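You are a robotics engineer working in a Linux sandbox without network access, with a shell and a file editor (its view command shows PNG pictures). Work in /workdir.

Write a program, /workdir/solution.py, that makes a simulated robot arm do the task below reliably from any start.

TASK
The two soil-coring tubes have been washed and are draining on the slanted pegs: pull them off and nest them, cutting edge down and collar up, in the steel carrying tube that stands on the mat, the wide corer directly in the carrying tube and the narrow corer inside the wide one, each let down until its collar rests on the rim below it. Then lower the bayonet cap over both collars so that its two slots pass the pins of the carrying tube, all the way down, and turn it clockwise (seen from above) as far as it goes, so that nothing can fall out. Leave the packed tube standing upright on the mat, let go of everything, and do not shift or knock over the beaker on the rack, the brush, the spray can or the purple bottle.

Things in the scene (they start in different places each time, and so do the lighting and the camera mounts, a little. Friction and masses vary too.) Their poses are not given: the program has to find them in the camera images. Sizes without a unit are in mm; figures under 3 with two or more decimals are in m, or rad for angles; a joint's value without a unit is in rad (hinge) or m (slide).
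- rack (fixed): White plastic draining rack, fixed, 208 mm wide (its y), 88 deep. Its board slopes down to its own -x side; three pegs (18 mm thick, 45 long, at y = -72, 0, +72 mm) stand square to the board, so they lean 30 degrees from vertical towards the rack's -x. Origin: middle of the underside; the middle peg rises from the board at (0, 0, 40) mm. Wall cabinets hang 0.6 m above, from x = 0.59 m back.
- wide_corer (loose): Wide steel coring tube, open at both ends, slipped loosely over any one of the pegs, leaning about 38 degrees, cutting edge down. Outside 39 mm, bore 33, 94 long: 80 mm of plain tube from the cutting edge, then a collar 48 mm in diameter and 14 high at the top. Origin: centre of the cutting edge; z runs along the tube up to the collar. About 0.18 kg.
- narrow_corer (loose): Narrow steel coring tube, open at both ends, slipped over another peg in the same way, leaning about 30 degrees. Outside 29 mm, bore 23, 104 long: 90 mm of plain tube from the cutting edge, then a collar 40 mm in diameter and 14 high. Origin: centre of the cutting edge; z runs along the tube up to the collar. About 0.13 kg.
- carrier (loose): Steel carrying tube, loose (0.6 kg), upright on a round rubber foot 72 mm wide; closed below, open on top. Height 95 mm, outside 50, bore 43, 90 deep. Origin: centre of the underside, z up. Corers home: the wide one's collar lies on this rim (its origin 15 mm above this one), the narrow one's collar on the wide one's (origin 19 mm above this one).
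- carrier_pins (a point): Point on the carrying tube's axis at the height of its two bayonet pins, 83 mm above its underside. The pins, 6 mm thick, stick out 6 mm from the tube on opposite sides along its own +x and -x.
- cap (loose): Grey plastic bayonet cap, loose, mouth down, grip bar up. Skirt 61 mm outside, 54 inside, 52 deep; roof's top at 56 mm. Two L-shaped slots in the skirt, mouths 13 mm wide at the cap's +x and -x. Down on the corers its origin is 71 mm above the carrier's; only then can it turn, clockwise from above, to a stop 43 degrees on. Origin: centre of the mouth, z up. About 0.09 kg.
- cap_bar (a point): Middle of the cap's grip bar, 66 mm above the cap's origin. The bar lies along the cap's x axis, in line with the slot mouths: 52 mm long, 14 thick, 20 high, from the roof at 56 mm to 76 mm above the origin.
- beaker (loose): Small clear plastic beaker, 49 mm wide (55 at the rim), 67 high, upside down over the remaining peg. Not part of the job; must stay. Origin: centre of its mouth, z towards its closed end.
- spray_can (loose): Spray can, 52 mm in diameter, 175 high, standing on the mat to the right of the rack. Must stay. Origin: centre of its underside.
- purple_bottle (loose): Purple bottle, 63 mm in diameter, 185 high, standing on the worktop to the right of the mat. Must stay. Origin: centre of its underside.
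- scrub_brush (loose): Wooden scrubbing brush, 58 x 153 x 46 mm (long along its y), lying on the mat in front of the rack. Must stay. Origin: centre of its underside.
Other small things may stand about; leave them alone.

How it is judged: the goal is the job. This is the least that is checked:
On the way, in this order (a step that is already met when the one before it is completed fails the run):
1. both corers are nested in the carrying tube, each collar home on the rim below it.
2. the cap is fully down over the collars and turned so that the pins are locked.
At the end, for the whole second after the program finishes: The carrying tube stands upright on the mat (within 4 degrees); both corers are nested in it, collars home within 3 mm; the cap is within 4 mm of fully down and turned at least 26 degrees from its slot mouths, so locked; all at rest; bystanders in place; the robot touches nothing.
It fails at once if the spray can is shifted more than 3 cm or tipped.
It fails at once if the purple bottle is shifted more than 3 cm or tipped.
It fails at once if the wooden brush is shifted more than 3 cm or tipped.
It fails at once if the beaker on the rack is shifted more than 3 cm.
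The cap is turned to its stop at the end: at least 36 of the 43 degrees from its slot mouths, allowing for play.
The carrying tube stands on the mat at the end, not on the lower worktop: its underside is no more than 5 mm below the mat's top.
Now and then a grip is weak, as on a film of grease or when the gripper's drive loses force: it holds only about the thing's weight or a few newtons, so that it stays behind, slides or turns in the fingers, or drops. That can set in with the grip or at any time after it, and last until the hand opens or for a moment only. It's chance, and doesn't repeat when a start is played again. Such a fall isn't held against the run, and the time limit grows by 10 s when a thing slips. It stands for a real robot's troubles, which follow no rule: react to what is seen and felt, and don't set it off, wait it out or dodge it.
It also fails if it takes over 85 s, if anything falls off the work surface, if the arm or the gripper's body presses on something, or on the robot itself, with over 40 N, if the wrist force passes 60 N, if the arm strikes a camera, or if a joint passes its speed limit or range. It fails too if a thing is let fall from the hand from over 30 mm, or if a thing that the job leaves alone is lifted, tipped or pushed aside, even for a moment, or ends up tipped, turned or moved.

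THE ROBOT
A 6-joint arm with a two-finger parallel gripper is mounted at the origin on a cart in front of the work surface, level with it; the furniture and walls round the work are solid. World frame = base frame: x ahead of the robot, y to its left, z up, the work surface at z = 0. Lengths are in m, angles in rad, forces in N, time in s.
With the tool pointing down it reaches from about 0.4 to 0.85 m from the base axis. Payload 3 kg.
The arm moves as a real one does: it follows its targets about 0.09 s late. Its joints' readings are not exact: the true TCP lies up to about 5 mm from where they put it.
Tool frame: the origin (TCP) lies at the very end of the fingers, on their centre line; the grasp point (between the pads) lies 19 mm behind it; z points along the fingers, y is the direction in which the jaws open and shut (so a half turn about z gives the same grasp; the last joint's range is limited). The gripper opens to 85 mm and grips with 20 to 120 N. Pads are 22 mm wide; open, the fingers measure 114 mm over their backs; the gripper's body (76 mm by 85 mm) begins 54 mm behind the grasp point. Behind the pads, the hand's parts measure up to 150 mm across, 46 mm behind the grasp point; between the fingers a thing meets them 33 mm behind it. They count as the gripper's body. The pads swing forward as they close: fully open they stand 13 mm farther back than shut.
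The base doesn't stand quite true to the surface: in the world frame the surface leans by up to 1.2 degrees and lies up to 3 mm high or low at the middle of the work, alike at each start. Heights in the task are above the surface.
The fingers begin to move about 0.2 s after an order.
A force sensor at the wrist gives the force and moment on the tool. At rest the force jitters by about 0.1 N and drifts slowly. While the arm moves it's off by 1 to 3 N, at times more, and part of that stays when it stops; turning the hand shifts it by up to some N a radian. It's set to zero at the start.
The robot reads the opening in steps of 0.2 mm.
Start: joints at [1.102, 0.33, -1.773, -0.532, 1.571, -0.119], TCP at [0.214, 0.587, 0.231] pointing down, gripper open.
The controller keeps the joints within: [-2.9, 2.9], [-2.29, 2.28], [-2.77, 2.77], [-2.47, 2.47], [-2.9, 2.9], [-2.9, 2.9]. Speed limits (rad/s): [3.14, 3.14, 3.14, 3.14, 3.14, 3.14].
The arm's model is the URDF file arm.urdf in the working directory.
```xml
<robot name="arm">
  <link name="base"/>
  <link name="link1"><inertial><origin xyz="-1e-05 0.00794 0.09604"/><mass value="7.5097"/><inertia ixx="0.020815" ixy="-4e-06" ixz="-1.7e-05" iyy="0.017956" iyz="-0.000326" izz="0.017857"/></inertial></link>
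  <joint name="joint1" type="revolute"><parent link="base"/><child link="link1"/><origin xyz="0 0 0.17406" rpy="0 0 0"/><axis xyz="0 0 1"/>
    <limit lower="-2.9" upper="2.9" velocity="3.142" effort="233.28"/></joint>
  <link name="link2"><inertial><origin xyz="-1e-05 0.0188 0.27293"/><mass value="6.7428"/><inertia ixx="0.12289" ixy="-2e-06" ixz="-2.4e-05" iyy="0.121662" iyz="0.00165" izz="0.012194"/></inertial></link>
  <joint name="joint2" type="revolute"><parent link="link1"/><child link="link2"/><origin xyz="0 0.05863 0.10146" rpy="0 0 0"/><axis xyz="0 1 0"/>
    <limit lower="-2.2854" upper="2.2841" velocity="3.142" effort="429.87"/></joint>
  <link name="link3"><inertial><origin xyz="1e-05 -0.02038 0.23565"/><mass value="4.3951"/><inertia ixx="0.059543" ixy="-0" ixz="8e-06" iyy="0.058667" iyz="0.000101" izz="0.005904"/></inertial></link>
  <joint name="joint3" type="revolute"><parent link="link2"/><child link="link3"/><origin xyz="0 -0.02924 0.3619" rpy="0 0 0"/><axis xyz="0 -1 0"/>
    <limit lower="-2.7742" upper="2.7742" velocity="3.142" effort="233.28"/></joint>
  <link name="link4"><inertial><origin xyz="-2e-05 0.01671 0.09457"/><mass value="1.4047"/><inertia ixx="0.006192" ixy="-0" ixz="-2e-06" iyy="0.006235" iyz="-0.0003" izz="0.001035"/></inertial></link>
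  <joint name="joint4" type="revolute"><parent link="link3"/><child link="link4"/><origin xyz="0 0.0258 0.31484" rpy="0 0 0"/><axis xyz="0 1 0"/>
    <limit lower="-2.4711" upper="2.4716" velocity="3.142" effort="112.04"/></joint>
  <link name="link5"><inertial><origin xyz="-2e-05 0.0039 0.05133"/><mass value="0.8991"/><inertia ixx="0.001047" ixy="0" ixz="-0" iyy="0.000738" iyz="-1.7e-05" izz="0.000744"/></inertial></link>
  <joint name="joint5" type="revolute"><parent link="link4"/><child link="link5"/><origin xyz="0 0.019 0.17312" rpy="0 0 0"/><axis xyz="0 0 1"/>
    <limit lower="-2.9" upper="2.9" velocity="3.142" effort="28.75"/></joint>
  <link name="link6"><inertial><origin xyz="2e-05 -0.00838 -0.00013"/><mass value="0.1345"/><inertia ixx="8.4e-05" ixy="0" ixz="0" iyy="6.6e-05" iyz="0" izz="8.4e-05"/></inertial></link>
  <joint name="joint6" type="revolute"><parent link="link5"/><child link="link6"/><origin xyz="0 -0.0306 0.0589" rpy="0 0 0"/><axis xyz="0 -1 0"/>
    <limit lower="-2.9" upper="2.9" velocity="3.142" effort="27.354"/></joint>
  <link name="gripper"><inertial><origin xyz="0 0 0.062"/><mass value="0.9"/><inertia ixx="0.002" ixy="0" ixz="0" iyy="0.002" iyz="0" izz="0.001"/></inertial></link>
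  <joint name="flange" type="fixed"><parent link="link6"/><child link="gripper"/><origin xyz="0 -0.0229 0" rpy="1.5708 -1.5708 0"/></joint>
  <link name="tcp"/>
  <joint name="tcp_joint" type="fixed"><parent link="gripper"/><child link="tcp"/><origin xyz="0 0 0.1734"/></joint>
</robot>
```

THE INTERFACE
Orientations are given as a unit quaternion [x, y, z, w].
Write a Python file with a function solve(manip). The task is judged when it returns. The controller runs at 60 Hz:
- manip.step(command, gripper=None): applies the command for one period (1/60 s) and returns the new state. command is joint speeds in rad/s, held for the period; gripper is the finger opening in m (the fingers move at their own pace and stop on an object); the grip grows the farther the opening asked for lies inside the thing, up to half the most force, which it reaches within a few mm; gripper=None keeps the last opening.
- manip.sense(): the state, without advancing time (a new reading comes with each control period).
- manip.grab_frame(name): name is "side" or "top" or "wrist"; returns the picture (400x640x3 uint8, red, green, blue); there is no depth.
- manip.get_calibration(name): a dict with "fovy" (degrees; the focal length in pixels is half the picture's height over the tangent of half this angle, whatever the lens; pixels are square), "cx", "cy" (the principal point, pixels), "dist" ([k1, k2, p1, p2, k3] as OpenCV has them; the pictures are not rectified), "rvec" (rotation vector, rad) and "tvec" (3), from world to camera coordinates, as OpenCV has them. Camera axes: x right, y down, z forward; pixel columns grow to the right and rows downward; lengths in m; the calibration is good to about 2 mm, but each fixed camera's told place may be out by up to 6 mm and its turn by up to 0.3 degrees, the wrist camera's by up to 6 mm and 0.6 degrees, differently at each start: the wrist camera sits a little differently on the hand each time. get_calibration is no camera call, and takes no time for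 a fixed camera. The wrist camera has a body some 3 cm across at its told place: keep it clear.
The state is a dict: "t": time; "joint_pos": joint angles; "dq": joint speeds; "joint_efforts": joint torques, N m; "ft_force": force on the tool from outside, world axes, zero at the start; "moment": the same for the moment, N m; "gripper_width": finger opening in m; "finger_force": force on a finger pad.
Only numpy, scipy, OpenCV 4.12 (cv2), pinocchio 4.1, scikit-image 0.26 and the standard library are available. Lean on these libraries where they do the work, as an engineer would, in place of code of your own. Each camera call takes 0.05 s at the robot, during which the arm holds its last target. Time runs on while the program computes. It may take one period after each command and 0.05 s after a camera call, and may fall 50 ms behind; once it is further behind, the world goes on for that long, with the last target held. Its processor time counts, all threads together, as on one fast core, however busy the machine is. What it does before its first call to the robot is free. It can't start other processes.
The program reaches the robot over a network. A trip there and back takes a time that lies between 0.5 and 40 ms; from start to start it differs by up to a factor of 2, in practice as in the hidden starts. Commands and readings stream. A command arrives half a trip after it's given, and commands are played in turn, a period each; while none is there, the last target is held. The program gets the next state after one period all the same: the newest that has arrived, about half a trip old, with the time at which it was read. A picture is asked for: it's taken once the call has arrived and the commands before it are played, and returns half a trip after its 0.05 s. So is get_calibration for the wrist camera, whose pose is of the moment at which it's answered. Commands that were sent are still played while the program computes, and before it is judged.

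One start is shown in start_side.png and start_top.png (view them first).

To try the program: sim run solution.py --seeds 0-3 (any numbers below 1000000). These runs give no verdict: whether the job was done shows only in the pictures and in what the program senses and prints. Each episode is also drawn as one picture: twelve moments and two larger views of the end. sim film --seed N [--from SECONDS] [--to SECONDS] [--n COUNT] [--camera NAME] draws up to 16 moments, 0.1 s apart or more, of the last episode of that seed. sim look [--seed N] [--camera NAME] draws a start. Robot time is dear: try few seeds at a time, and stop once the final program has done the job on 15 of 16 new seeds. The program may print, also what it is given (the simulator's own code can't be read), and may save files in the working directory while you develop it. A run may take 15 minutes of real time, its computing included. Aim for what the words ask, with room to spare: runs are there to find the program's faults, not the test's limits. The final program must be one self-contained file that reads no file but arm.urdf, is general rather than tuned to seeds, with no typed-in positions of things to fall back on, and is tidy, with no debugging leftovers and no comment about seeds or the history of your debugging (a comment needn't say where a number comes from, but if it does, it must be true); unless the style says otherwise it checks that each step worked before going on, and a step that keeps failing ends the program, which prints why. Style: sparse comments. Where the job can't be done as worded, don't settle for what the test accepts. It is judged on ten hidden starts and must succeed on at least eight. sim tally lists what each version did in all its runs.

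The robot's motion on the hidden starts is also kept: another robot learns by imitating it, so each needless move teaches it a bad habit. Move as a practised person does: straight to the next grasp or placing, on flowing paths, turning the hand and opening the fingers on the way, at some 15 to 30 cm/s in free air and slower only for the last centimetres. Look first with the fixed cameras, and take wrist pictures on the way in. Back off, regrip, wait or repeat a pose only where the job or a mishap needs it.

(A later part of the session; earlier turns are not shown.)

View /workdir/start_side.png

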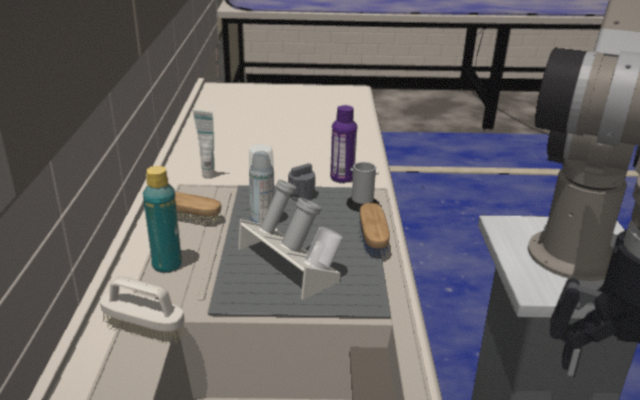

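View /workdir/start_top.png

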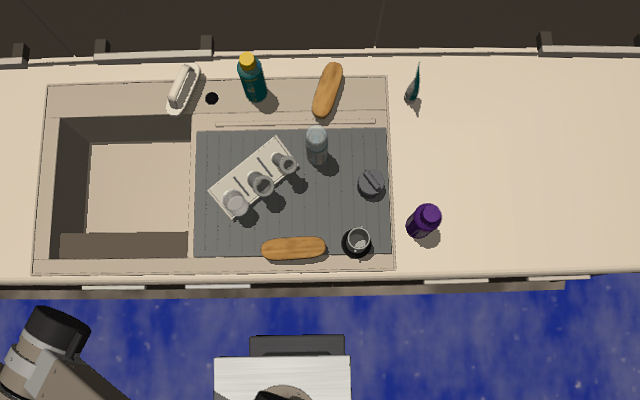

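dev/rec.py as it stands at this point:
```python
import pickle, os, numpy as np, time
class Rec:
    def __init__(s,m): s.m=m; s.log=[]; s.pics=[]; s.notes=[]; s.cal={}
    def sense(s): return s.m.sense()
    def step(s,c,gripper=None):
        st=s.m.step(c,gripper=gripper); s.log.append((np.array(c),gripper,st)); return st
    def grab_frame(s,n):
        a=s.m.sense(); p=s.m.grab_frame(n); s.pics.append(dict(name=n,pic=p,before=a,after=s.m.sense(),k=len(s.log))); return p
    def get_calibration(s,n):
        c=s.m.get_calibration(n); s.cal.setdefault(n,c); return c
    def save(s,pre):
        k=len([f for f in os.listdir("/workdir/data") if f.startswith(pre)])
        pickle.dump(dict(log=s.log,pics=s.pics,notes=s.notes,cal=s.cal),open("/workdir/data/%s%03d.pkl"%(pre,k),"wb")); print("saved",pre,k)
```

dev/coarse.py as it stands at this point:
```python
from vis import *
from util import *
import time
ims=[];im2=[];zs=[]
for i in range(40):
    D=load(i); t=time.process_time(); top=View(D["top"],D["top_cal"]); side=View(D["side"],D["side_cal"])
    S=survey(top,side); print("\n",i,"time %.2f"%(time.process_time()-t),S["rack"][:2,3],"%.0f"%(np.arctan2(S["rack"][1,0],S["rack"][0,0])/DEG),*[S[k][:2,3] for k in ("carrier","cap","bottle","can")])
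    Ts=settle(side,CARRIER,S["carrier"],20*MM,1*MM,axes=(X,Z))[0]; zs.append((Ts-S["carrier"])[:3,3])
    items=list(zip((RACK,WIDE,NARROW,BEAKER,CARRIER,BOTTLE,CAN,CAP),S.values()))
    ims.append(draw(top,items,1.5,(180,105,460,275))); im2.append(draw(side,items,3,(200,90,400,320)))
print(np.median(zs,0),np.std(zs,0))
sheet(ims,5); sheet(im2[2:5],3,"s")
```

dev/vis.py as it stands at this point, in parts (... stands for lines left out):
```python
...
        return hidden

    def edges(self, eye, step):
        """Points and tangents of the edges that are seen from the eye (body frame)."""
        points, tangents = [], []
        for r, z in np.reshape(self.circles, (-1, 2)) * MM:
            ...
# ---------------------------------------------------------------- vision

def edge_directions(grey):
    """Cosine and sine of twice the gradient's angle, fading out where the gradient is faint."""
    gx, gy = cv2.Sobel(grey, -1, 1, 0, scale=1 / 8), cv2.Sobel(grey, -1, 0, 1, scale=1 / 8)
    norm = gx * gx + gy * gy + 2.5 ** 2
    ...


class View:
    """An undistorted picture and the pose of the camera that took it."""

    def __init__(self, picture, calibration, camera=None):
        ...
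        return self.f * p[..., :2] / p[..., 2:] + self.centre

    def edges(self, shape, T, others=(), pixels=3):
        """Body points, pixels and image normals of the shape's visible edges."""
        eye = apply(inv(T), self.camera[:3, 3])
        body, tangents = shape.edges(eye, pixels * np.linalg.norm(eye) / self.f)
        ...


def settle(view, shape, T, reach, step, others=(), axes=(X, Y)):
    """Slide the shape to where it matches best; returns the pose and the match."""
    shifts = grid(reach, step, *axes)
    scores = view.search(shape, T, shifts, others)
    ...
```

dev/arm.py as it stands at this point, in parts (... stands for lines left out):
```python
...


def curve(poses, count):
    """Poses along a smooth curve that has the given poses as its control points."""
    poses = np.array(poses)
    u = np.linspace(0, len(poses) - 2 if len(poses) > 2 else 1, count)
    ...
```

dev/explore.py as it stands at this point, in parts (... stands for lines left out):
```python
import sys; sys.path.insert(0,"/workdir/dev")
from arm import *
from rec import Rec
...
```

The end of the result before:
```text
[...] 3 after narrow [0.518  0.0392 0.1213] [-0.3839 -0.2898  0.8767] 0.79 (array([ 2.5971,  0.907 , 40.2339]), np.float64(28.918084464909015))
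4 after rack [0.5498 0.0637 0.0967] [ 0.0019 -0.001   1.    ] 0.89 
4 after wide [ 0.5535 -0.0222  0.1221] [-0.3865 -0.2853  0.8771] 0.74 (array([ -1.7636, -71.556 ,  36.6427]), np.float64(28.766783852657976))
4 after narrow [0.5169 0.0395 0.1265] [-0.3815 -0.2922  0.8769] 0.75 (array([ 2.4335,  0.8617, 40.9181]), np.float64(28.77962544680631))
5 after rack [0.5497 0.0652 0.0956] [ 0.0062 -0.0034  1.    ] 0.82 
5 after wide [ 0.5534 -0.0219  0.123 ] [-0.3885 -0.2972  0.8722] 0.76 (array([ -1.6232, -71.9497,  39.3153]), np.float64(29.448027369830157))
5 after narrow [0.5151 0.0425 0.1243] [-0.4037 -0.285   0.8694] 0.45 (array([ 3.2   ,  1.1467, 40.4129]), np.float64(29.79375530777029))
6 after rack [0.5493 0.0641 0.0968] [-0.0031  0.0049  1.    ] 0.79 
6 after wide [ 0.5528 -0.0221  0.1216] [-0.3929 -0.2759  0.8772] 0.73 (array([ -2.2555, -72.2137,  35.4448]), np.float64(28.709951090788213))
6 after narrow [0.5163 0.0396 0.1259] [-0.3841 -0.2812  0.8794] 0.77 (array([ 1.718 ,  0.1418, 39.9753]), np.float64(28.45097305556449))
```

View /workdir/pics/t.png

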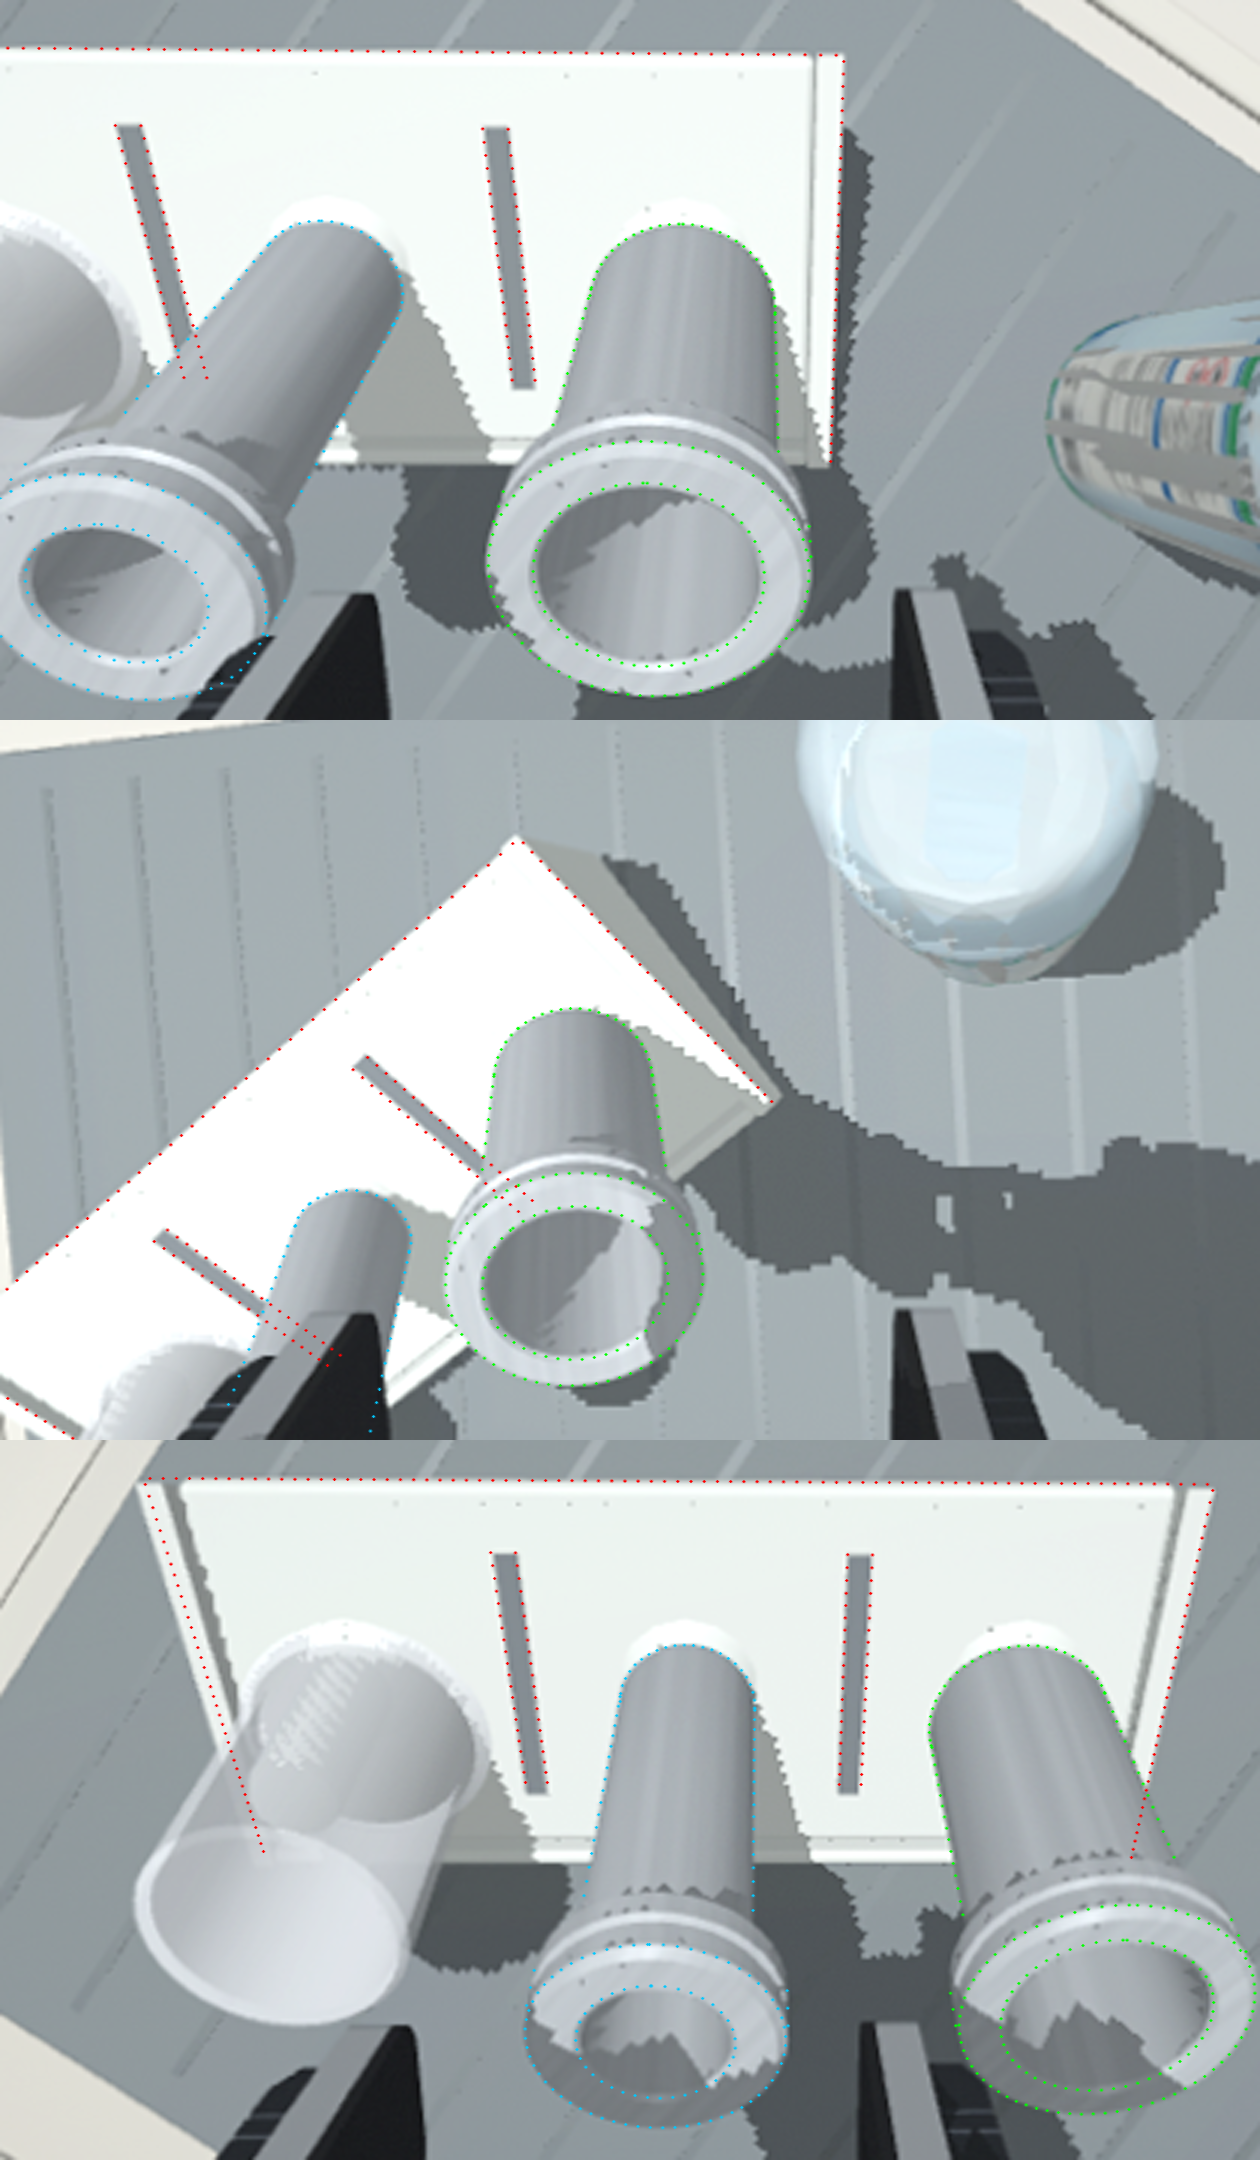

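```bash
cd /workdir; cat > solution.py <<'E'
"""Nest the two corers in the carrying tube and lock the bayonet cap over them.

The fixed cameras give first poses; edge models fitted to wrist pictures refine them on the way
in, and the wrist force tells when a thing is home.
"""
import itertools
from dataclasses import dataclass

import cv2
import numpy as np
import pinocchio as pin
from numpy.linalg import inv, norm
from scipy.interpolate import BSpline, CubicHermiteSpline, CubicSpline
from scipy.spatial.transform import Rotation
from skimage.feature import peak_local_max

cv2.setNumThreads(1)

MM = 1e-3
DEG = np.pi / 180
X, Y, Z = np.eye(3)
RATE = 60
MAT_THICKNESS = 8 * MM

MODEL = pin.buildModelFromUrdf("arm.urdf")
DATA = MODEL.createData()
TCP = MODEL.getFrameId("tcp")


class Failure(Exception):
    """The job cannot go on."""


class Mishap(Exception):
    """A step went wrong in a way that another try may mend."""


# ---------------------------------------------------------------- geometry

def unit(v):
    return v / norm(v, axis=-1, keepdims=True)


def pose(p=(0, 0, 0), rotvec=(0, 0, 0)):
    return pin.SE3(pin.exp3(np.array(rotvec, float)), np.array(p, float)).homogeneous


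def turn(rotvec):
    return pose(rotvec=rotvec)


def frame(p, z, x_hint):
    z = unit(z)
    x = unit(x_hint - z * (x_hint @ z))
    return pin.SE3(np.c_[x, np.cross(z, x), z], np.array(p, float)).homogeneous


def shifted(T, shift):
    return pose(shift) @ T


def apply(T, points):
    return points @ T[:3, :3].T + T[:3, 3]


def angle(a, b):
    return np.arccos(np.clip(unit(a) @ unit(b), -1, 1))


def grid(reach, step, a=X, b=Y):
    r = np.arange(-reach, reach + step / 2, step)
    return (r[:, None, None] * a + r[None, :, None] * b).reshape(-1, 3)


def best(options):
    return max(options, key=lambda option: option[1])


# ---------------------------------------------------------------- shapes

@dataclass(eq=False)
class Shape:
    """Solids (cylinders about z: radius, z0, z1; boxes: two corners) and edges, all in mm."""
    name: str
    cylinders: tuple = ()
    boxes: tuple = ()
    circles: tuple = ()
    lines: tuple = ()
    width: float = 0
    length: float = 0

    def hides(self, points, eye):
        """Which of the points lie behind a solid, seen from the eye (body frame)."""
        skin = 0.3 * MM
        hidden = np.zeros(len(points), bool)
        ray = eye - points + 1e-9
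        a = (ray[:, :2] ** 2).sum(1)
        b = (ray[:, :2] * points[:, :2]).sum(1) / a
        for r, z0, z1 in np.reshape(self.cylinders, (-1, 3)) * MM:
            half = np.sqrt(np.maximum(b * b - ((points[:, :2] ** 2).sum(1) - (r - skin) ** 2) / a, 0))
            ends = (np.array([[z0 + skin], [z1 - skin]]) - points[:, 2]) / ray[:, 2]
            hidden |= np.maximum(-b - half, ends.min(0)).clip(0) < np.minimum(half - b, ends.max(0)).clip(None, 1)
        for corners in np.reshape(self.boxes, (-1, 2, 1, 3)) * MM:
            ends = (corners - points) / ray
            hidden |= ends.min(0).max(1).clip(0) < ends.max(0).min(1).clip(None, 1)
        return hidden

    def edges(self, eye, step):
        """Points and tangents of the edges that are seen from the eye (body frame)."""
        points, tangents = [], []
        for r, z in np.reshape(self.circles, (-1, 2)) * MM:
            t = np.arange(0, 2 * np.pi, step / r)
            points.append(np.stack([r * np.cos(t), r * np.sin(t), np.full_like(t, z)], 1))
            tangents.append(np.stack([-np.sin(t), np.cos(t), 0 * t], 1))
        lines = list(np.reshape(self.lines, (-1, 2, 3)) * MM)
        for r, z0, z1 in np.reshape(self.cylinders, (-1, 3)) * MM:
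            if np.hypot(*eye[:2]) > 1.2 * r:
                for side in (-1, 1):
                    t = np.arctan2(eye[1], eye[0]) + side * np.arccos(r / np.hypot(*eye[:2]))
                    lines.append(np.array([[r * np.cos(t), r * np.sin(t), z] for z in (z0, z1)]))
        for a, b in lines:
            span, sight = b - a, unit(eye - a)
            n = max(1, int(norm(span - sight * (span @ sight)) / step))
            points.append(a + np.outer((np.arange(n) + 0.5) / n, span))
            tangents.append(np.tile(unit(span), (n, 1)))
        points, tangents = np.vstack(points), np.vstack(tangents)
        seen = ~self.hides(points, eye)
        return points[seen], tangents[seen]

    def distance(self, points):
        """Distance of the points (body frame) from the cylinders."""
        r, z0, z1 = (np.reshape(self.cylinders, (-1, 3)) * MM).T[..., None]
        out, beyond = norm(points[:, :2], axis=1) - r, np.maximum(z0 - points[:, 2], points[:, 2] - z1)
        return (np.hypot(out.clip(0), beyond.clip(0)) + np.maximum(out, beyond).clip(None, 0)).min(0)


def corer_shape(name, tube, bore, collar, length):
    """A corer, with its origin at the top of the collar."""
    return Shape(name, cylinders=((tube, 4 - length, -14), (collar, -13, -1.5)),
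                 circles=((tube, 4 - length), (collar - 0.4, -0.8), (bore + 0.5, -0.3)),
                 width=2 * collar * MM, length=length * MM)


def on_board(x, y):
    return x, y, 40 + x * np.tan(30 * DEG)


WIDE = corer_shape("wide corer", 19.5, 16.5, 24, 94)
NARROW = corer_shape("narrow corer", 14.5, 11.5, 20, 104)
BEAKER = Shape("beaker", cylinders=((25, -67, 0),), circles=((24.5, 0), (27.5, -67)), length=67 * MM)
CARRIER = Shape("carrying tube", cylinders=((36, 0, 2), (25, 15, 95)),
                circles=((36.1, 2), (25, 15), (24.6, 95), (21.8, 95)))
CAP = Shape("cap", cylinders=((30.5, 0, 55),), boxes=(((-24, -5.5, 56), (24, 5.5, 73)),),
            circles=((30.5, 0.5), (30, 55.5)),
            lines=[((-22, y, 74), (22, y, 74)) for y in (-6.5, 6.5)]
            + [((x, -4, 74), (x, 4, 74)) for x in (-25.5, 25.5)], width=14 * MM)
RACK = Shape("rack", lines=[(on_board(41.5, -104), on_board(41.5, 104))]
             + [(on_board(-41.5, y), on_board(41.5, y)) for y in (-104, 104)]
             + [(on_board(-26, y), on_board(26, y)) for y in (-38.5, -33.5, 33.5, 38.5)])
CAN = Shape("spray can", cylinders=((26, 0, 175),), circles=((26, 0), (26, 125), (25, 175)))
BOTTLE = Shape("purple bottle", cylinders=((31.5, 0, 145), (19, 145, 185)),
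               circles=((31.5, 0), (31.5, 135), (19, 185)))
OPEN_PADS = Shape("pads", lines=[((x0, s * y0, z0), (x1, s * y1, z1)) for s in (-1, 1) for x0, y0, z0, x1, y1, z1 in (
    (11, 44.2, -19, 11, 44.2, -50), (11, 49.25, -19, 11, 49.25, -48), (11, 43.7, -17.9, 11, 48.7, -17.9),
    (7, 42.7, -14, -7, 42.7, -14), (-11, 42.7, -19, -11, 42.7, -34))])

# Heights of a thing's origin above the carrier's: when it is home, and when it enters the mouth.
HOME = {WIDE: 109 * MM, NARROW: 123 * MM, CAP: 71 * MM}
MOUTH = {WIDE: 189 * MM, NARROW: 213 * MM, CAP: 123 * MM}
CAP_TRAVEL = 43 * DEG


def setback(opening):
    """How far the pads' ends stand behind the TCP."""
    return 13 * MM * (opening / (85 * MM)) ** 2.6


def fingers(opening):
    half, tip = opening / 2 / MM, -setback(opening) / MM
    return Shape("fingers", boxes=[((-11, s * a, tip - z0), (11, s * b, tip - z1)) for s in (-1, 1) for a, b, z0, z1 in (
        (half + 0.3, half + 8, 0, 38), (half - 2, half + 60, 40, 80))])


def hand_spheres(opening):
    """Centres (tool frame) and radii of spheres that cover the hand and its camera."""
    half, tip = opening / 2 / MM, -setback(opening) / MM
    spheres = [(0, 0, -112, 42), (0, 0, -150, 45), (0, 0, -195, 48), (75, 20, -143, 24)]
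    for s in (-1, 1):
        spheres += [(x, s * (half + 3.5), tip - 5, 5) for x in (-6, 6)]
        spheres += [(0, s * (half + 5), tip - 24, 11), (0, s * (half + 17), tip - 50, 15),
                    (0, s * (52 + half / 7), -84 - half / 2, 15), (0, s * (36 + half / 2), -70 - half / 3, 15)]
    spheres = np.array(spheres) * MM
    return spheres[:, :3], spheres[:, 3]


# ---------------------------------------------------------------- vision

def edge_directions(grey, faint):
    """Cosine and sine of twice the gradient's angle, fading out where the gradient is faint."""
    gx, gy = cv2.Sobel(grey, -1, 1, 0, scale=1 / 8), cv2.Sobel(grey, -1, 0, 1, scale=1 / 8)
    power = gx * gx + gy * gy + faint ** 2
    return (gx * gx - gy * gy) / power, 2 * gx * gy / power


class Lens:
    """A camera's told pose and the maps that undistort its pictures."""

    def __init__(self, calibration, faint):
        self.faint = faint
        self.told = inv(pose(calibration["tvec"], calibration["rvec"]))
        self.f = 200 / np.tan(calibration["fovy"] * DEG / 2)
        self.centre = np.array([calibration["cx"], calibration["cy"]])
        K = np.array([[self.f, 0, self.centre[0]], [0, self.f, self.centre[1]], [0, 0, 1]])
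        self.maps = cv2.initUndistortRectifyMap(K, np.array(calibration["dist"]), None, K, (640, 400), cv2.CV_32FC1)


class View:
    """An undistorted picture and the pose of the camera that took it."""

    def __init__(self, picture, lens, camera=None):
        self.lens = lens
        self.camera = lens.told if camera is None else camera
        self.eye, self.to_camera = self.camera[:3, 3], inv(self.camera)
        flat = cv2.remap(picture.astype(np.float32), *lens.maps, cv2.INTER_LINEAR, borderMode=cv2.BORDER_REPLICATE)
        self.colour = cv2.GaussianBlur(flat, (5, 5), 0.7)
        self.grey = cv2.cvtColor(self.colour, cv2.COLOR_RGB2GRAY)
        self.directions = edge_directions(self.grey, lens.faint)
        self.blockers = []

    def project(self, points):
        p = apply(self.to_camera, points)
        return self.lens.f * p[..., :2] / p[..., 2:] + self.lens.centre

    def normals(self, points, tangents):
        along = unit(self.project(points + 1e-4 * tangents) - self.project(points))
        return along[..., ::-1] * [-1, 1]

    def sees(self, points, blockers):
        uv = self.project(points)
        seen = ((uv > 4) & (uv < [635, 395])).all(1)
        for shape, T in blockers:
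            local = inv(T)
            seen &= ~shape.hides(apply(local, points), apply(local, self.eye))
        return seen

    def edges(self, shape, T, pixels=3):
        """Body points, pixels and image normals of the shape's visible edges."""
        eye = apply(inv(T), self.eye)
        body, tangents = shape.edges(eye, pixels * norm(eye) / self.lens.f)
        world = apply(T, body)
        seen = self.sees(world, [b for b in self.blockers if b[0] is not shape])
        return body[seen], self.project(world[seen]), self.normals(world[seen], tangents[seen] @ T[:3, :3].T)

    def match(self, uv, normals):
        """How well an edge with the given normal shows at each pixel, from -1 to 1."""
        c, s = (cv2.remap(d, uv.astype(np.float32, copy=False), None, cv2.INTER_LINEAR) for d in self.directions)
        nx, ny = normals[..., 0].astype(np.float32), normals[..., 1].astype(np.float32)
        return c * (nx * nx - ny * ny) + s * (2 * nx * ny)

    def search(self, shape, T, shifts, pixels=4):
        """Mean match of the shape for each of the small world shifts."""
        body, uv, normals = self.edges(shape, T, pixels)
        if len(body) < 8:
            return np.zeros(len(shifts))
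        world = apply(T, body)
        slopes = [(self.project(world + MM * a) - uv).ravel() / MM for a in (X, Y, Z)]
        moved = np.c_[shifts, np.ones(len(shifts))].astype(np.float32) @ np.float32([*slopes, uv.ravel()])
        return self.match(moved.reshape(len(shifts), -1, 2), normals).mean(1)

    def offsets(self, uv, normals, reach):
        """Distance along each normal to the clearest edge nearby, and that edge's clarity."""
        steps = np.arange(-reach - 1, reach + 1.1, 0.5)
        rays = (uv[:, None] + steps[:, None] * normals[:, None]).astype(np.float32)
        profile = cv2.remap(self.colour, rays, None, cv2.INTER_LINEAR, borderMode=cv2.BORDER_REPLICATE)
        slope = norm(profile[:, 2:] - profile[:, :-2], axis=2) / np.sqrt(3)
        before, here, after, steps = slope[:, :-2], slope[:, 1:-1], slope[:, 2:], steps[2:-2]
        clarity = here ** 2 / (here ** 2 + (1.5 * self.lens.faint) ** 2) * ((here >= before) & (here > after))
        peak = np.arange(len(uv)), np.argmax(clarity * np.exp(-(steps / reach) ** 2), axis=1)
        bend = np.minimum(before + after - 2 * here, -1e-6)[peak]
        return steps[peak[1]] + 0.25 * np.clip((before - after)[peak] / bend, -1, 1), clarity[peak]


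def spread(along, about):
    """Sigmas of a pose along (mm) and about (degrees) its own axes."""
    return np.maximum(np.r_[np.multiply(along, MM), np.multiply(about, DEG)], 1e-6)


def settle(views, shape, T, shifts):
    """Slide the shape to where it matches best; returns the pose and the match."""
    scores = np.mean([view.search(shape, T, shifts) for view in views], 0)
    return shifted(T, shifts[np.argmax(scores)]), scores.max()


def refine(views, shape, T, sigmas, prior=None, reaches=(4, 3, 2, 2), pixels=3):
    """Fit the pose to the edges; returns it and the share of the outline that was found."""
    prior = T if prior is None else prior
    for reach in reaches:
        rows, errors, weights = [], [], []
        for view in views:
            body, uv, normals = view.edges(shape, T, pixels)
            if len(body) >= 8:
                offset, clarity = view.offsets(uv, normals, reach)
                slopes = np.stack([((view.project(apply(T, body + 1e-5 * a)) - uv) * normals).sum(1) / 1e-5
                                   for a in (X, Y, Z)], 1)
                rows.append(np.c_[slopes, np.cross(body, slopes)])
                errors.append(offset)
                weights.append(clarity)
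        if not rows:
            return T, 0.0
        J, e, clarity = np.vstack(rows), np.concatenate(errors), np.concatenate(weights)
        back, twist = pin.log6(inv(T) @ prior).vector, np.zeros(6)
        for scale in (0.6, 0.35, 0.25):
            w = clarity / (1 + ((e - J @ twist) / (scale * reach)) ** 2) ** 2
            twist = np.linalg.solve(J.T * w @ J + np.diag(sigmas ** -2), J.T * w @ e + back / sigmas ** 2)
        T = T @ pin.exp6(twist).homogeneous
    return T, float(np.mean((np.abs(e - J @ twist) < 0.8) & (clarity > 0.25)))


def locate(views, shape, guesses, shifts, sigmas, tries=2):
    """Search round each guess, then fit the most promising; returns the pose and the share found."""
    rough = sorted((settle(views, shape, T, shifts) for T in guesses), key=lambda option: -option[1])
    return best([refine(views, shape, T, sigmas) for T, _ in rough[:tries]])


def scan(view, shape, poses, around, reach, count, cell=2.5 * MM, size=0.08):
    """The best places for the shape, in any of the poses, by template matching on a level plane."""
    half = int(size / cell)
    steps = np.arange(-int(reach / cell) - half, int(reach / cell) + half + 1) * cell
    plane = around + steps[None, :, None] * X + steps[:, None, None] * Y
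    plan = cv2.remap(view.grey, view.project(plane).astype(np.float32), None, cv2.INTER_LINEAR)
    field = cv2.GaussianBlur(np.dstack(edge_directions(plan, 2.5)), (0, 0), 0.8)
    middle, scores = around * [1, 1, 0], []
    for T in poses:
        T = shifted(T, middle)
        body, tangents = shape.edges(apply(inv(T), view.eye), cell)
        a, b = (apply(T, p) - view.eye for p in (body, body + MM * tangents))
        a, b = ((view.eye + p * (around - view.eye)[2] / p[:, 2:] - middle)[:, :2] for p in (a, b))
        (col, row), (tx, ty) = np.round(a / cell + half).astype(int).clip(0, 2 * half).T, unit(b - a).T
        template = np.zeros((2 * half + 1, 2 * half + 1, 2), np.float32)
        np.add.at(template, (row, col), np.c_[ty * ty - tx * tx, -2 * tx * ty] / len(a))
        scores.append(cv2.matchTemplate(field, template, cv2.TM_CCORR))
    which = np.argmax(scores, 0)
    return [shifted(poses[which[row, col]], plane[row + half, col + half] * [1, 1, 0])
            for row, col in peak_local_max(np.max(scores, 0), min_distance=4, num_peaks=count, exclude_border=False)]


def standing(yaws):
    return [pose(MAT_THICKNESS * Z, yaw * DEG * Z) for yaw in yaws]


def on_peg(rack, peg, shape):
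    """Ways in which a thing rests on a peg: flat on the board, or tipped over against the peg."""
    foot = rack @ pose((0, 72 * MM * peg, 40 * MM), -30 * DEG * Y)
    rests = {WIDE: ((-6, 0), (-4, 4), (-2, 8)), NARROW: ((-2, 0),), BEAKER: ((-4, 0),)}[shape]
    return [foot @ pose(sag * MM * X, -tip * DEG * Y) @ pose(shape.length * Z) for sag, tip in rests]


def evidence(top, side, shape, T):
    """The pose by the top camera, and its summed match in both fixed cameras."""
    T, above = settle([top], shape, T, grid(6 * MM, 1.5 * MM))
    return T, above + settle([side], shape, T, grid(16 * MM, 2 * MM, *side.camera[:3, :2].T))[1]


def peg_order(match):
    """The pegs of the wide corer, the narrow one and the beaker, given match(shape, peg)."""
    things = (WIDE, NARROW, BEAKER)
    table = {(shape, peg): match(shape, peg) for shape in things for peg in (-1, 0, 1)}
    return best([(dict(zip(things, order)), sum(table[pair] for pair in zip(things, order)))
                 for order in itertools.permutations((-1, 0, 1))])


def survey(top, side):
    """First poses of the things, and who is on which peg."""
    work = np.array([0.6, 0, 0])
    racks = []
    for T in scan(top, RACK, standing(range(-90, 90, 5)), work + 0.05 * Z, 0.25, 4, size=0.12):
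        T = refine([top], RACK, T, spread((10, 10, 0), (0, 0, 10)))[0]
        pegs, match = peg_order(lambda s, peg: max(evidence(top, side, s, P)[1] for P in on_peg(T, peg, s)[::2]))
        racks.append(((T, pegs), match))
    (rack, pegs), match = best(racks)
    if match < 2.0:
        raise Failure("the rack with the corers is not to be seen")
    where = {RACK: rack, **{shape: on_peg(rack, peg, shape)[0] for shape, peg in pegs.items()}}

    def find(shape, yaws, around, height, reach):
        places = scan(top, shape, standing(yaws), around * [1, 1, 0] + height * Z, reach, 10)
        free = [T for T in places if all(norm((T - F)[:2, 3]) > 55 * MM for F in where.values())]
        where[shape], match = best([evidence(top, side, shape, T) for T in free] + [(None, 0)])
        if match < 0.5:
            raise Failure(f"the {shape.name} is not to be seen")

    find(CARRIER, [0], work, 0.1, 0.35)
    red, green, blue = cv2.split(top.colour)
    purple = (red > 1.15 * green + 3) & (blue > 1.3 * green + 5) & (blue < 1.9 * red)
    row, col = np.unravel_index(np.argmax(cv2.blur(purple.astype(np.float32), (25, 25))), purple.shape)
    ray = top.camera[:3, :3] @ np.r_[([col, row] - top.lens.centre) / top.lens.f, 1]
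    find(BOTTLE, [0], top.eye + ray * (0.1 - top.eye[2]) / ray[2], 0.1, 0.03)
    find(CAP, range(-90, 90, 12), where[CARRIER][:3, 3], 0.06, 0.2)
    find(CAN, [0], apply(rack, -0.19 * Y), 0.1, 0.09)
    return where, pegs


def camera_mount(view, hand):
    """The wrist camera's pose on the hand, from where the open pads show in its picture."""
    guesses = [shifted(hand, depth * MM * view.camera[:3, 2]) for depth in range(-8, 9, 2)]
    shifts = grid(10 * MM, 0.5 * MM, *view.camera[:3, :2].T)
    rough, _ = best([settle([view], OPEN_PADS, T, shifts) for T in guesses])
    pads, share = refine([view], OPEN_PADS, rough, spread([5] * 3, [0.2] * 3), hand, (3, 2, 2, 2), 1.5)
    if share < 0.6:
        raise Failure("the wrist camera does not see the pads")
    return inv(pads) @ view.camera


def pin_matches(view, carrier, yaws):
    """Summed match of the two pins' outlines for each yaw of the carrier."""
    total = 0
    for end in (0, np.pi):
        out = np.stack([np.cos(yaws + end), np.sin(yaws + end), 0 * yaws], 1) @ carrier[:3, :3].T
        root = apply(carrier, 83 * MM * Z) + 25 * MM * out
        across = unit(np.cross(out, view.eye - root))
        towards = np.cross(across, out)
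        far = -np.sign(((view.eye - root) * out).sum(1))[:, None]
        outline = [(root + MM * (d * out + 3 * s * across), out) for d in (1, 2, 3, 4, 5) for s in (-1, 1)]
        outline += [(root + MM * (6 * out + 3 * (np.sin(t) * across + far * np.cos(t) * towards)),
                     np.cos(t) * across - far * np.sin(t) * towards) for t in np.linspace(-1, 1, 5)]
        points, tangents = (np.array(column) for column in zip(*outline))
        seen = view.sees(points.reshape(-1, 3), view.blockers + [(CARRIER, carrier)]).reshape(points.shape[:2])
        total += (view.match(view.project(points), view.normals(points, tangents)) * seen).sum(0)
    return total


# ---------------------------------------------------------------- arm

def fk(q):
    pin.framesForwardKinematics(MODEL, DATA, q)
    return DATA.oMf[TCP].homogeneous


def ik(T, q):
    goal = pin.SE3(T)
    for _ in range(40):
        J = pin.computeFrameJacobian(MODEL, DATA, q, TCP, pin.LOCAL)
        error = pin.log6(pin.updateFramePlacement(MODEL, DATA, TCP).actInv(goal)).vector
        if np.abs(error).max() < 1e-5:
            break
        step = np.linalg.solve(J.T @ J + 1e-6 * np.eye(6), J.T @ error)
        q = q + step / max(1, np.abs(step).max() / 0.4)
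    return q


def joint_room(q):
    return np.minimum(q - MODEL.lowerPositionLimit, MODEL.upperPositionLimit - q).min()


def reach_room(T):
    """Room (m) left at this hand pose before a joint limit, or before the wrist comes near the base."""
    heading = np.arctan2(T[1, 3], T[0, 3])
    q = ik(T, np.array([heading, 0.3, -2.2, -0.9, np.pi / 2, heading - np.arctan2(T[1, 0], T[0, 0])]))
    fk(q)
    wrist = DATA.oMi[4].translation
    return min(0.1 * (joint_room(q) - 0.05), norm(wrist[:2]) - 0.165, wrist[2] - 0.14)


def curve(poses):
    """Poses along a smooth curve that has the given poses as its control points."""
    poses = np.array(poses)
    degree = min(2, len(poses) - 1)
    spans = len(poses) - degree
    quats = Rotation.from_matrix(poses[:, :3, :3]).as_quat()
    quats[1:] *= np.cumprod(np.sign((quats[1:] * quats[:-1]).sum(1)))[:, None]
    knots = np.r_[[0] * degree, np.arange(spans + 1), [spans] * degree]
    values = BSpline(knots, np.c_[poses[:, :3, 3], quats], degree)(np.linspace(0, spans, 16 * spans + 1))
    path = np.tile(np.eye(4), (len(values), 1, 1))
    path[:, :3, 3], path[:, :3, :3] = values[:, :3], Rotation.from_quat(values[:, 3:]).as_matrix()
    return path


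class Arm:
    def __init__(self, manip):
        self.manip = manip
        self.state = manip.sense()
        self.q = np.array(self.state["joint_pos"])
        self.speed = 0.0
        self.opening = None
        self.wrench = np.zeros(6)

    @property
    def target(self):
        return fk(self.q)

    @property
    def actual(self):
        return fk(np.array(self.state["joint_pos"]))

    @property
    def width(self):
        return self.state["gripper_width"]

    def step(self, q):
        self.state = self.manip.step((q - self.q) * RATE, gripper=self.opening)
        self.q = q
        self.wrench += 0.5 * (np.r_[self.state["ft_force"], self.state["moment"]] - self.wrench)

    def wait(self, seconds, until=lambda: False):
        self.speed = 0.0
        for _ in range(round(seconds * RATE)):
            if until():
                return True
            self.step(self.q)
        return False

    def halt(self):
        """Take the target back to where the arm is, so that its lag carries it no farther."""
        here = np.array(self.state["joint_pos"])
        for q in np.linspace(self.q, here, 2 + int(np.abs(here - self.q).max() * RATE / 2))[1:]:
            self.step(q)
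        self.speed = 0.0

    def move(self, poses, grip=np.eye(4), speed=0.28, end_speed=0.0, accel=0.7, guard=None):
        """Carry the hand's frame `grip` along a curve; returns False if the guard stopped it."""
        path = curve([self.target @ grip, *poses])
        joints = [self.q]
        for T in path[1:] @ inv(grip):
            joints.append(ik(T, joints[-1]))
        if joint_room(np.array(joints)) < 0.02:
            raise Failure("the way leads out of the arm's range")
        legs = np.diff(np.c_[path[:, :3, 3], 0.05 * np.array(joints)], axis=0)
        ds = np.maximum(norm(legs[:, :3], axis=1), 3 * np.abs(legs[:, 3:]).max(1)) + 1e-7
        bend = norm(np.diff(legs / ds[:, None], axis=0), axis=1) * 2 / (ds[1:] + ds[:-1])
        v = np.r_[self.speed, np.minimum(speed, np.sqrt(1.5 * accel / (bend + 1e-6))), end_speed]
        for i in range(len(ds)):
            v[i + 1] = min(v[i + 1], np.sqrt(v[i] ** 2 + 2 * accel * ds[i]))
        for i in reversed(range(len(ds))):
            v[i] = min(v[i], np.sqrt(v[i + 1] ** 2 + 2 * accel * ds[i]))
        s, t = np.r_[0, np.cumsum(ds)], np.r_[0, np.cumsum(2 * ds / (v[1:] + v[:-1]))]
        ticks = np.linspace(0, t[-1], int(np.ceil(t[-1] * RATE)) + 1)[1:]
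        for q in CubicSpline(s, joints)(CubicHermiteSpline(t, s, v)(ticks)):
            self.step(q)
            if guard and guard():
                self.halt()
                return False
        self.speed = v[-1]
        return True

    def feels(self, limit):
        """A guard that trips when the wrist force has changed by more than the limit."""
        zero = self.wrench[:3].copy()
        return lambda: norm(self.wrench[:3] - zero) > limit


# ---------------------------------------------------------------- the job

def collar_grip(corer, swing, tilt):
    """The corer's pose in the hand: jaws swung about its axis, then the hand tilted about theirs."""
    lean = np.sin(tilt)
    depth = 13 * MM - (10 * MM - 7.5 * MM * abs(lean)) * abs(lean)
    hand = pose(-depth * Z, np.pi * X) @ turn(swing * Z) @ turn(-tilt * Y)
    return inv(hand @ pose((-7.5 * MM * lean, 0, setback(corer.width))))


def bar_grip(tilt):
    hand = pose((61 * MM + 10 * MM * abs(np.sin(tilt))) * Z, np.pi * X) @ turn(-tilt * Y)
    return inv(hand)


def first_roomy(options, room, enough=10 * MM):
    """The first option that leaves enough room, or else the one that leaves most."""
    scored = []
    for option in options:
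        scored.append((option, room(option)))
        if scored[-1][1] >= enough:
            break
    return best(scored)


class Job:
    def __init__(self, manip):
        self.manip, self.arm = manip, Arm(manip)
        self.lenses = {name: Lens(manip.get_calibration(name), faint)
                       for name, faint in (("top", 2.5), ("side", 2.5), ("wrist", 1.2))}
        top, side, wrist = (View(manip.grab_frame(name), lens) for name, lens in self.lenses.items())
        self.mount = camera_mount(wrist, self.arm.actual)
        self.where, self.pegs = survey(top, side)
        self.packed = []
        self.carrier_views = []
        self.held = self.grip = None
        self.rack_seen = False

    def run(self):
        for thing in (WIDE, NARROW, CAP):
            for _ in range(4):
                try:
                    self.pick_cap() if thing is CAP else self.pick_corer(thing)
                    self.insert()
                    if thing is CAP:
                        self.lock()
                    self.release()
                    break
                except Mishap as mishap:
                    print(f"{thing.name}: {mishap}")
                    raise Failure("no recovery")
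            else:
                raise Failure(f"the {thing.name} could not be put in place")
            self.packed.append(thing)
        self.arm.move([self.arm.target @ pose(-0.07 * Z)])
        self.arm.wait(0.2)

    # ------------------------------------------------------------ looking and planning

    def look(self):
        """A wrist view, with the hand's pose at the moment of the picture."""
        before = self.manip.sense()
        picture = self.manip.grab_frame("wrist")
        after = self.manip.sense()
        track = CubicHermiteSpline(*([before[key], after[key]] for key in ("t", "joint_pos", "dq")))
        hand = fk(track(max(before["t"], after["t"] - 0.05)))
        view = View(picture, self.lenses["wrist"], hand @ self.mount)
        view.blockers = [(fingers(self.arm.width), hand)]
        return view, hand

    def room(self, hand, opening, thing):
        """The hand's least distance from the mat, the other things and the arm's limits."""
        centres, radii = hand_spheres(opening)
        centres = apply(hand, centres)
        gaps = [centres[:, 2] - self.where[RACK][2, 3] + 5 * MM]
        for shape, T in self.where.items():
            if shape.cylinders and shape is not thing and not (shape in self.packed + [CARRIER] and self.held):
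                tight = 6 * MM if shape in self.pegs else 0
                gaps.append(shape.distance(apply(inv(T), centres)) + tight)
        return min((np.min(gaps, 0) - radii).min(), reach_room(hand))

    def approach(self, hand, distance):
        """Fly to the given distance short of a hand pose, arriving along the fingers."""
        here = self.arm.target
        way = [hand @ pose(-(distance + 0.07) * Z), hand @ pose(-distance * Z)]
        if here[2, 3] < 0.2:
            away = here @ pose(-0.07 * Z)
            way = [shifted(away, max(0, 0.2 - away[2, 3]) * Z), shifted(way[0], max(0, 0.2 - way[0][2, 3]) * Z), way[1]]
        if not self.arm.move(way, end_speed=0.05, guard=self.arm.feels(15)):
            raise Failure("the hand met something on its way")

    # ------------------------------------------------------------ picking up

    def grasp(self, thing, grip):
        hand = self.where[thing] @ inv(grip)
        if not self.arm.move([hand @ pose(-25 * MM * Z), hand], speed=0.09, accel=0.3, guard=self.arm.feels(8)):
            raise Mishap("the fingers met something on the way in")
        self.arm.wait(0.3, lambda: norm((self.arm.actual - hand)[:3, 3]) < 2.5 * MM)
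        self.arm.opening = thing.width - 10 * MM
        self.arm.wait(0.8, lambda: self.arm.state["finger_force"] > 40)
        if abs(self.arm.width - thing.width) > 3 * MM:
            raise Mishap("the fingers did not close on it")
        self.held, self.grip = thing, inv(self.arm.actual) @ self.where[thing]

    def slipped(self):
        return self.arm.width < self.held.width - 3 * MM

    def plan_corer_grip(self, corer):
        T, opening = self.where[corer], corer.width + 14 * MM
        pull = apply(self.where[RACK], 60 * MM * unit(np.array([-0.45, 0, 0.89]))) - self.where[RACK][:3, 3]

        def room(option):
            hand = T @ inv(collar_grip(corer, *option))
            return min(self.room(hand, opening, corer), reach_room(shifted(hand, pull)),
                       reach_room(hand @ pose(-60 * MM * Z)))

        options = sorted(itertools.product(range(-40, 61, 10), range(20, 41, 5)), key=lambda o: abs(o[0]) + 3 * o[1])
        option, space = first_roomy(np.array(options) * DEG, room)
        print("grip", option / DEG, space)
        return collar_grip(corer, *option)

    def see_rack(self, view):
        guess = self.where[RACK]
        reach, depths = (4, (0,)) if self.rack_seen else (20, (-6, 0, 6))
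        rack, share = locate([view], RACK, [shifted(guess, d * MM * Z) for d in depths], grid(reach * MM, 1.3 * MM),
                             spread((10, 10, 10), (0.4, 0.4, 2)), tries=1)
        print("rack", share, (rack - guess)[:3, 3] / MM)
        if share < 0.4:
            raise Failure("the rack is not where the fixed cameras showed it")
        if not self.rack_seen:
            self.where = {shape: shifted(T, (rack - guess)[:3, 3]) for shape, T in self.where.items()}
        self.where[RACK], self.rack_seen = rack, True

    def pick_corer(self, corer):
        grip = self.plan_corer_grip(corer)
        self.arm.opening = corer.width + 14 * MM
        self.approach(self.where[corer] @ inv(grip), 55 * MM)
        view, _ = self.look()
        self.see_rack(view)
        rack = self.where[RACK]
        guesses = on_peg(rack, self.pegs[corer], corer)
        T, share = locate([view], corer, guesses, grid(7 * MM, 0.7 * MM, *guesses[0][:3, :2].T),
                          spread((5, 5, 2), (4, 4, 0)))
        print("corer", share, (T - guesses[0])[:3, 3] / MM, angle(T[:3, 2], rack[:3, 2]) / DEG)
        if share < 0.45:
            raise Mishap("it is not on its peg")
        self.where[corer] = T
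        self.grasp(corer, grip)
        start = self.arm.target @ self.grip
        pull = rack[:3, :3] @ unit(np.array([-0.47, 0, 0.88]))
        self.carry([shifted(start, 25 * MM * pull), shifted(start, 75 * MM * pull), shifted(start, 85 * MM * pull + 60 * MM * Z)])

    def pick_cap(self):
        opening = CAP.width + 18 * MM
        views = [view for view, _ in self.carrier_views]
        self.see_cap(views, 12)
        tilt, space = first_roomy(np.array([0, 10, -10, 20, -20]) * DEG,
                                  lambda t: self.room(self.where[CAP] @ inv(bar_grip(t)), opening, CAP))
        print("cap grip", tilt / DEG, space)
        grip = bar_grip(tilt)
        self.approach(self.where[CAP] @ inv(grip), 70 * MM)
        self.arm.opening = opening
        self.see_cap(views + [self.look()[0]], 4)
        self.grasp(CAP, grip)
        start = self.arm.target @ self.grip
        self.carry([shifted(start, 40 * MM * Z), shifted(start, 165 * MM * Z)])

    def see_cap(self, views, reach):
        carrier = self.where[CARRIER]
        guess = self.where[CAP]
        level = frame(guess[:3, 3] - carrier[:3, 2] * apply(inv(carrier), guess[:3, 3])[2], carrier[:3, 2], guess[:3, 0])
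        guesses = [level @ turn(yaw * DEG * Z) for yaw in ((-8, 0, 8) if reach > 5 else (0,))]
        T, share = locate(views, CAP, guesses, grid(reach * MM, MM), spread((5, 5, 1), (0.2, 0.2, 8)), tries=1)
        print("cap", share, (T - guess)[:3, 3] / MM, np.arctan2(T[1, 0], T[0, 0]) / DEG)
        self.where[CAP] = T

    # ------------------------------------------------------------ putting in

    def seat(self, yaw=None):
        """The held thing's pose when it is home."""
        carrier = self.where[CARRIER]
        centre = apply(carrier, HOME[self.held] * Z)
        if self.held is CAP:
            yaws = np.arange(-90, 90, 0.5) * DEG
            scores = sum(pin_matches(view, T, yaws) for view, T in self.carrier_views)
            print("pins", yaws[np.argmax(scores)] / DEG, scores.max(), [yaws[np.argmax(pin_matches(view, T, yaws))] / DEG for view, T in self.carrier_views])
            return frame(centre, carrier[:3, 2], carrier[:3, 0]) @ turn(yaws[np.argmax(scores)] * Z)
        if self.held is NARROW:
            centre = apply(self.where[WIDE], (HOME[NARROW] - HOME[WIDE]) * Z)
        upright = frame(centre, carrier[:3, 2], X) @ inv(self.grip)
        facing = np.arctan2(-upright[0, 1], upright[1, 1]) + np.pi
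        seats = [frame(centre, carrier[:3, 2], X) @ turn((yaw * DEG - facing) * Z) for yaw in (75, 90, 60, 105, 45, 120, 30, 0)]
        seat, space = first_roomy(seats, lambda T: self.room(T @ inv(self.grip), self.held.width + 14 * MM, self.held))
        print("seat", space)
        return seat

    def carry(self, way):
        """Take the held thing by the given poses to just above the carrier's mouth."""
        thing = self.held
        self.aim = self.seat()
        hover = self.aim @ pose((MOUTH[thing] - HOME[thing] + 22 * MM) * Z)
        above = hover @ pose(max(25 * MM, way[-1][2, 3] - hover[2, 3]) * Z)
        bump = self.arm.feels(12)
        if not self.arm.move(way + [above, hover], self.grip, 0.25, 0.03, 0.5, lambda: self.slipped() or bump()):
            raise Mishap("it slipped from the fingers" if self.slipped() else "it caught on something")

    def see_held(self, view, hand):
        thing, expected = self.held, hand @ self.grip
        pivot = hand @ pose((0, 0, -setback(thing.width) - 5 * MM))
        shifts = grid(4 * MM, 0.7 * MM, hand[:3, 0], hand[:3, 2])
        guesses = [pivot @ turn(a * DEG * Y) @ inv(pivot) @ expected for a in (-3, 0, 3)]
        T, share = locate([view], thing, guesses, shifts, spread((3, 3, 3), (3, 3, 1 if thing is CAP else 0)))
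        print("held", share, pin.log6(inv(expected) @ T).vector / np.r_[[MM] * 3, [DEG] * 3])
        self.grip = inv(hand) @ T
        view.blockers.append((thing, T))

    def see_carrier(self, view):
        guess = self.where[CARRIER]
        view.blockers += [(shape, self.where[shape]) for shape in self.packed]
        reach, depths = (5, (0,)) if self.carrier_views else (15, (-4, 0, 4))
        T, share = locate([view], CARRIER, [shifted(guess, d * MM * Z) for d in depths], grid(reach * MM, 0.9 * MM),
                          spread((10, 10, 5), (0.7, 0.7, 0)))
        print("carrier", share, (T - guess)[:3, 3] / MM, T[:3, 2])
        if share < 0.4:
            raise Failure("the carrying tube is not where it stood")
        self.where[CARRIER] = T
        view.blockers.append((CARRIER, T))
        for shape in self.packed:
            self.where[shape] = T @ pose(HOME[shape] * Z)
        if self.held is NARROW:
            self.where[WIDE], share = locate([view], WIDE, [self.where[WIDE]], grid(2 * MM, 0.5 * MM),
                                             spread((2, 2, 0.3), (0.2, 0.2, 0)))
            print("wide", share, apply(inv(T), self.where[WIDE][:3, 3]) / MM)
        self.carrier_views.append((view, T))

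    def insert(self):
        arm, thing = self.arm, self.held
        view, hand = self.look()
        self.see_held(view, hand)
        self.see_carrier(view)
        seat = self.seat()
        mouth = MOUTH[thing] - HOME[thing]

        def down_to(height, speed, end_speed, guard):
            return arm.move([seat @ pose(height * Z)], self.grip, speed, end_speed, 0.4, guard)

        def offset():
            return apply(inv(seat), (arm.actual @ self.grip)[:3, 3])

        arm.move([seat @ pose((mouth + 12 * MM) * Z), seat @ pose((mouth + 5 * MM) * Z)], self.grip, 0.06, 0.02, 0.4)
        print("entry", offset() / MM)
        touch = arm.feels(5)
        if thing is CAP:
            legs = ((42, 0.06, 0.03), (36, 0.03, 0.03), (27, 0.06, 0.03), (10, 0.03, 0.03), (4, 0.04, 0.012))
        else:
            legs = ((mouth / MM - 5, 0.03, 0.03), (4, 0.1, 0.012))
        free = all(down_to(h * MM, v, v_end, touch) for h, v, v_end in legs)
        if free:
            free = down_to(-5 * MM, 0.012, 0, touch)
        print("contact", free, offset() / MM, arm.wrench)
        if free or offset()[2] > 3 * MM:
            raise Mishap("it did not go home")
        self.where[thing] = arm.actual @ self.grip

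    def lock(self):
        arm = self.arm
        start = arm.target @ self.grip
        zero = arm.wrench[5]

        def turned():
            x = (inv(start) @ arm.actual @ self.grip)[:3, 0]
            return np.arctan2(-x[1], x[0])

        stop = lambda: arm.wrench[5] - zero > 0.12
        free = arm.move([start @ turn(-33 * DEG * Z)], self.grip, 0.13, 0.04, guard=stop)
        free = free and arm.move([start @ turn(-55 * DEG * Z)], self.grip, 0.04, guard=stop)
        print("lock", free, turned() / DEG, arm.wrench)

    def release(self):
        arm, thing = self.arm, self.held
        arm.opening = thing.width + 14 * MM
        arm.wait(1.0, lambda: arm.width > thing.width + 4 * MM)
        self.held = None


def solve(manip):
    try:
        Job(manip).run()
    except Failure as failure:
        print(f"stopped: {failure}")
E
cat > dev/run.py <<'E'
import sys; sys.path[:0]=["/workdir/dev","/workdir"]
import numpy as np; np.set_printoptions(precision=3,suppress=True,linewidth=170)
import solution
from rec import Rec
def solve(m):
    m=Rec(m)
    try: solution.solve(m)
    finally: m.save("run")
E
sed -i 's|        k=len(\[f.*|        k=0\n        while True:\n            try: open("/workdir/data/%s%03d.pkl"%(pre,k),"x").close(); break\n            except FileExistsError: k+=1|' dev/rec.py
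cat > dev/coarse.py <<'E'
import sys; sys.path[:0]=["/workdir/dev","/workdir"]
from solution import *
from util import *
import time
ims=[]
for i in range(40):
    D=load(i); t=time.process_time(); top,side=(View(D[n],Lens(D[n+"_cal"],2.5)) for n in ("top","side"))
    S,pegs=survey(top,side); print(i,"time %.2f"%(time.process_time()-t),S[RACK][:2,3],list(pegs.values()),*[S[k][:2,3] for k in (CARRIER,CAP,BOTTLE,CAN)])
    ims.append(draw(top,list(S.items()),1.5,(180,105,460,275)))
sheet(ims,5)
E
python dev/coarse.py
```

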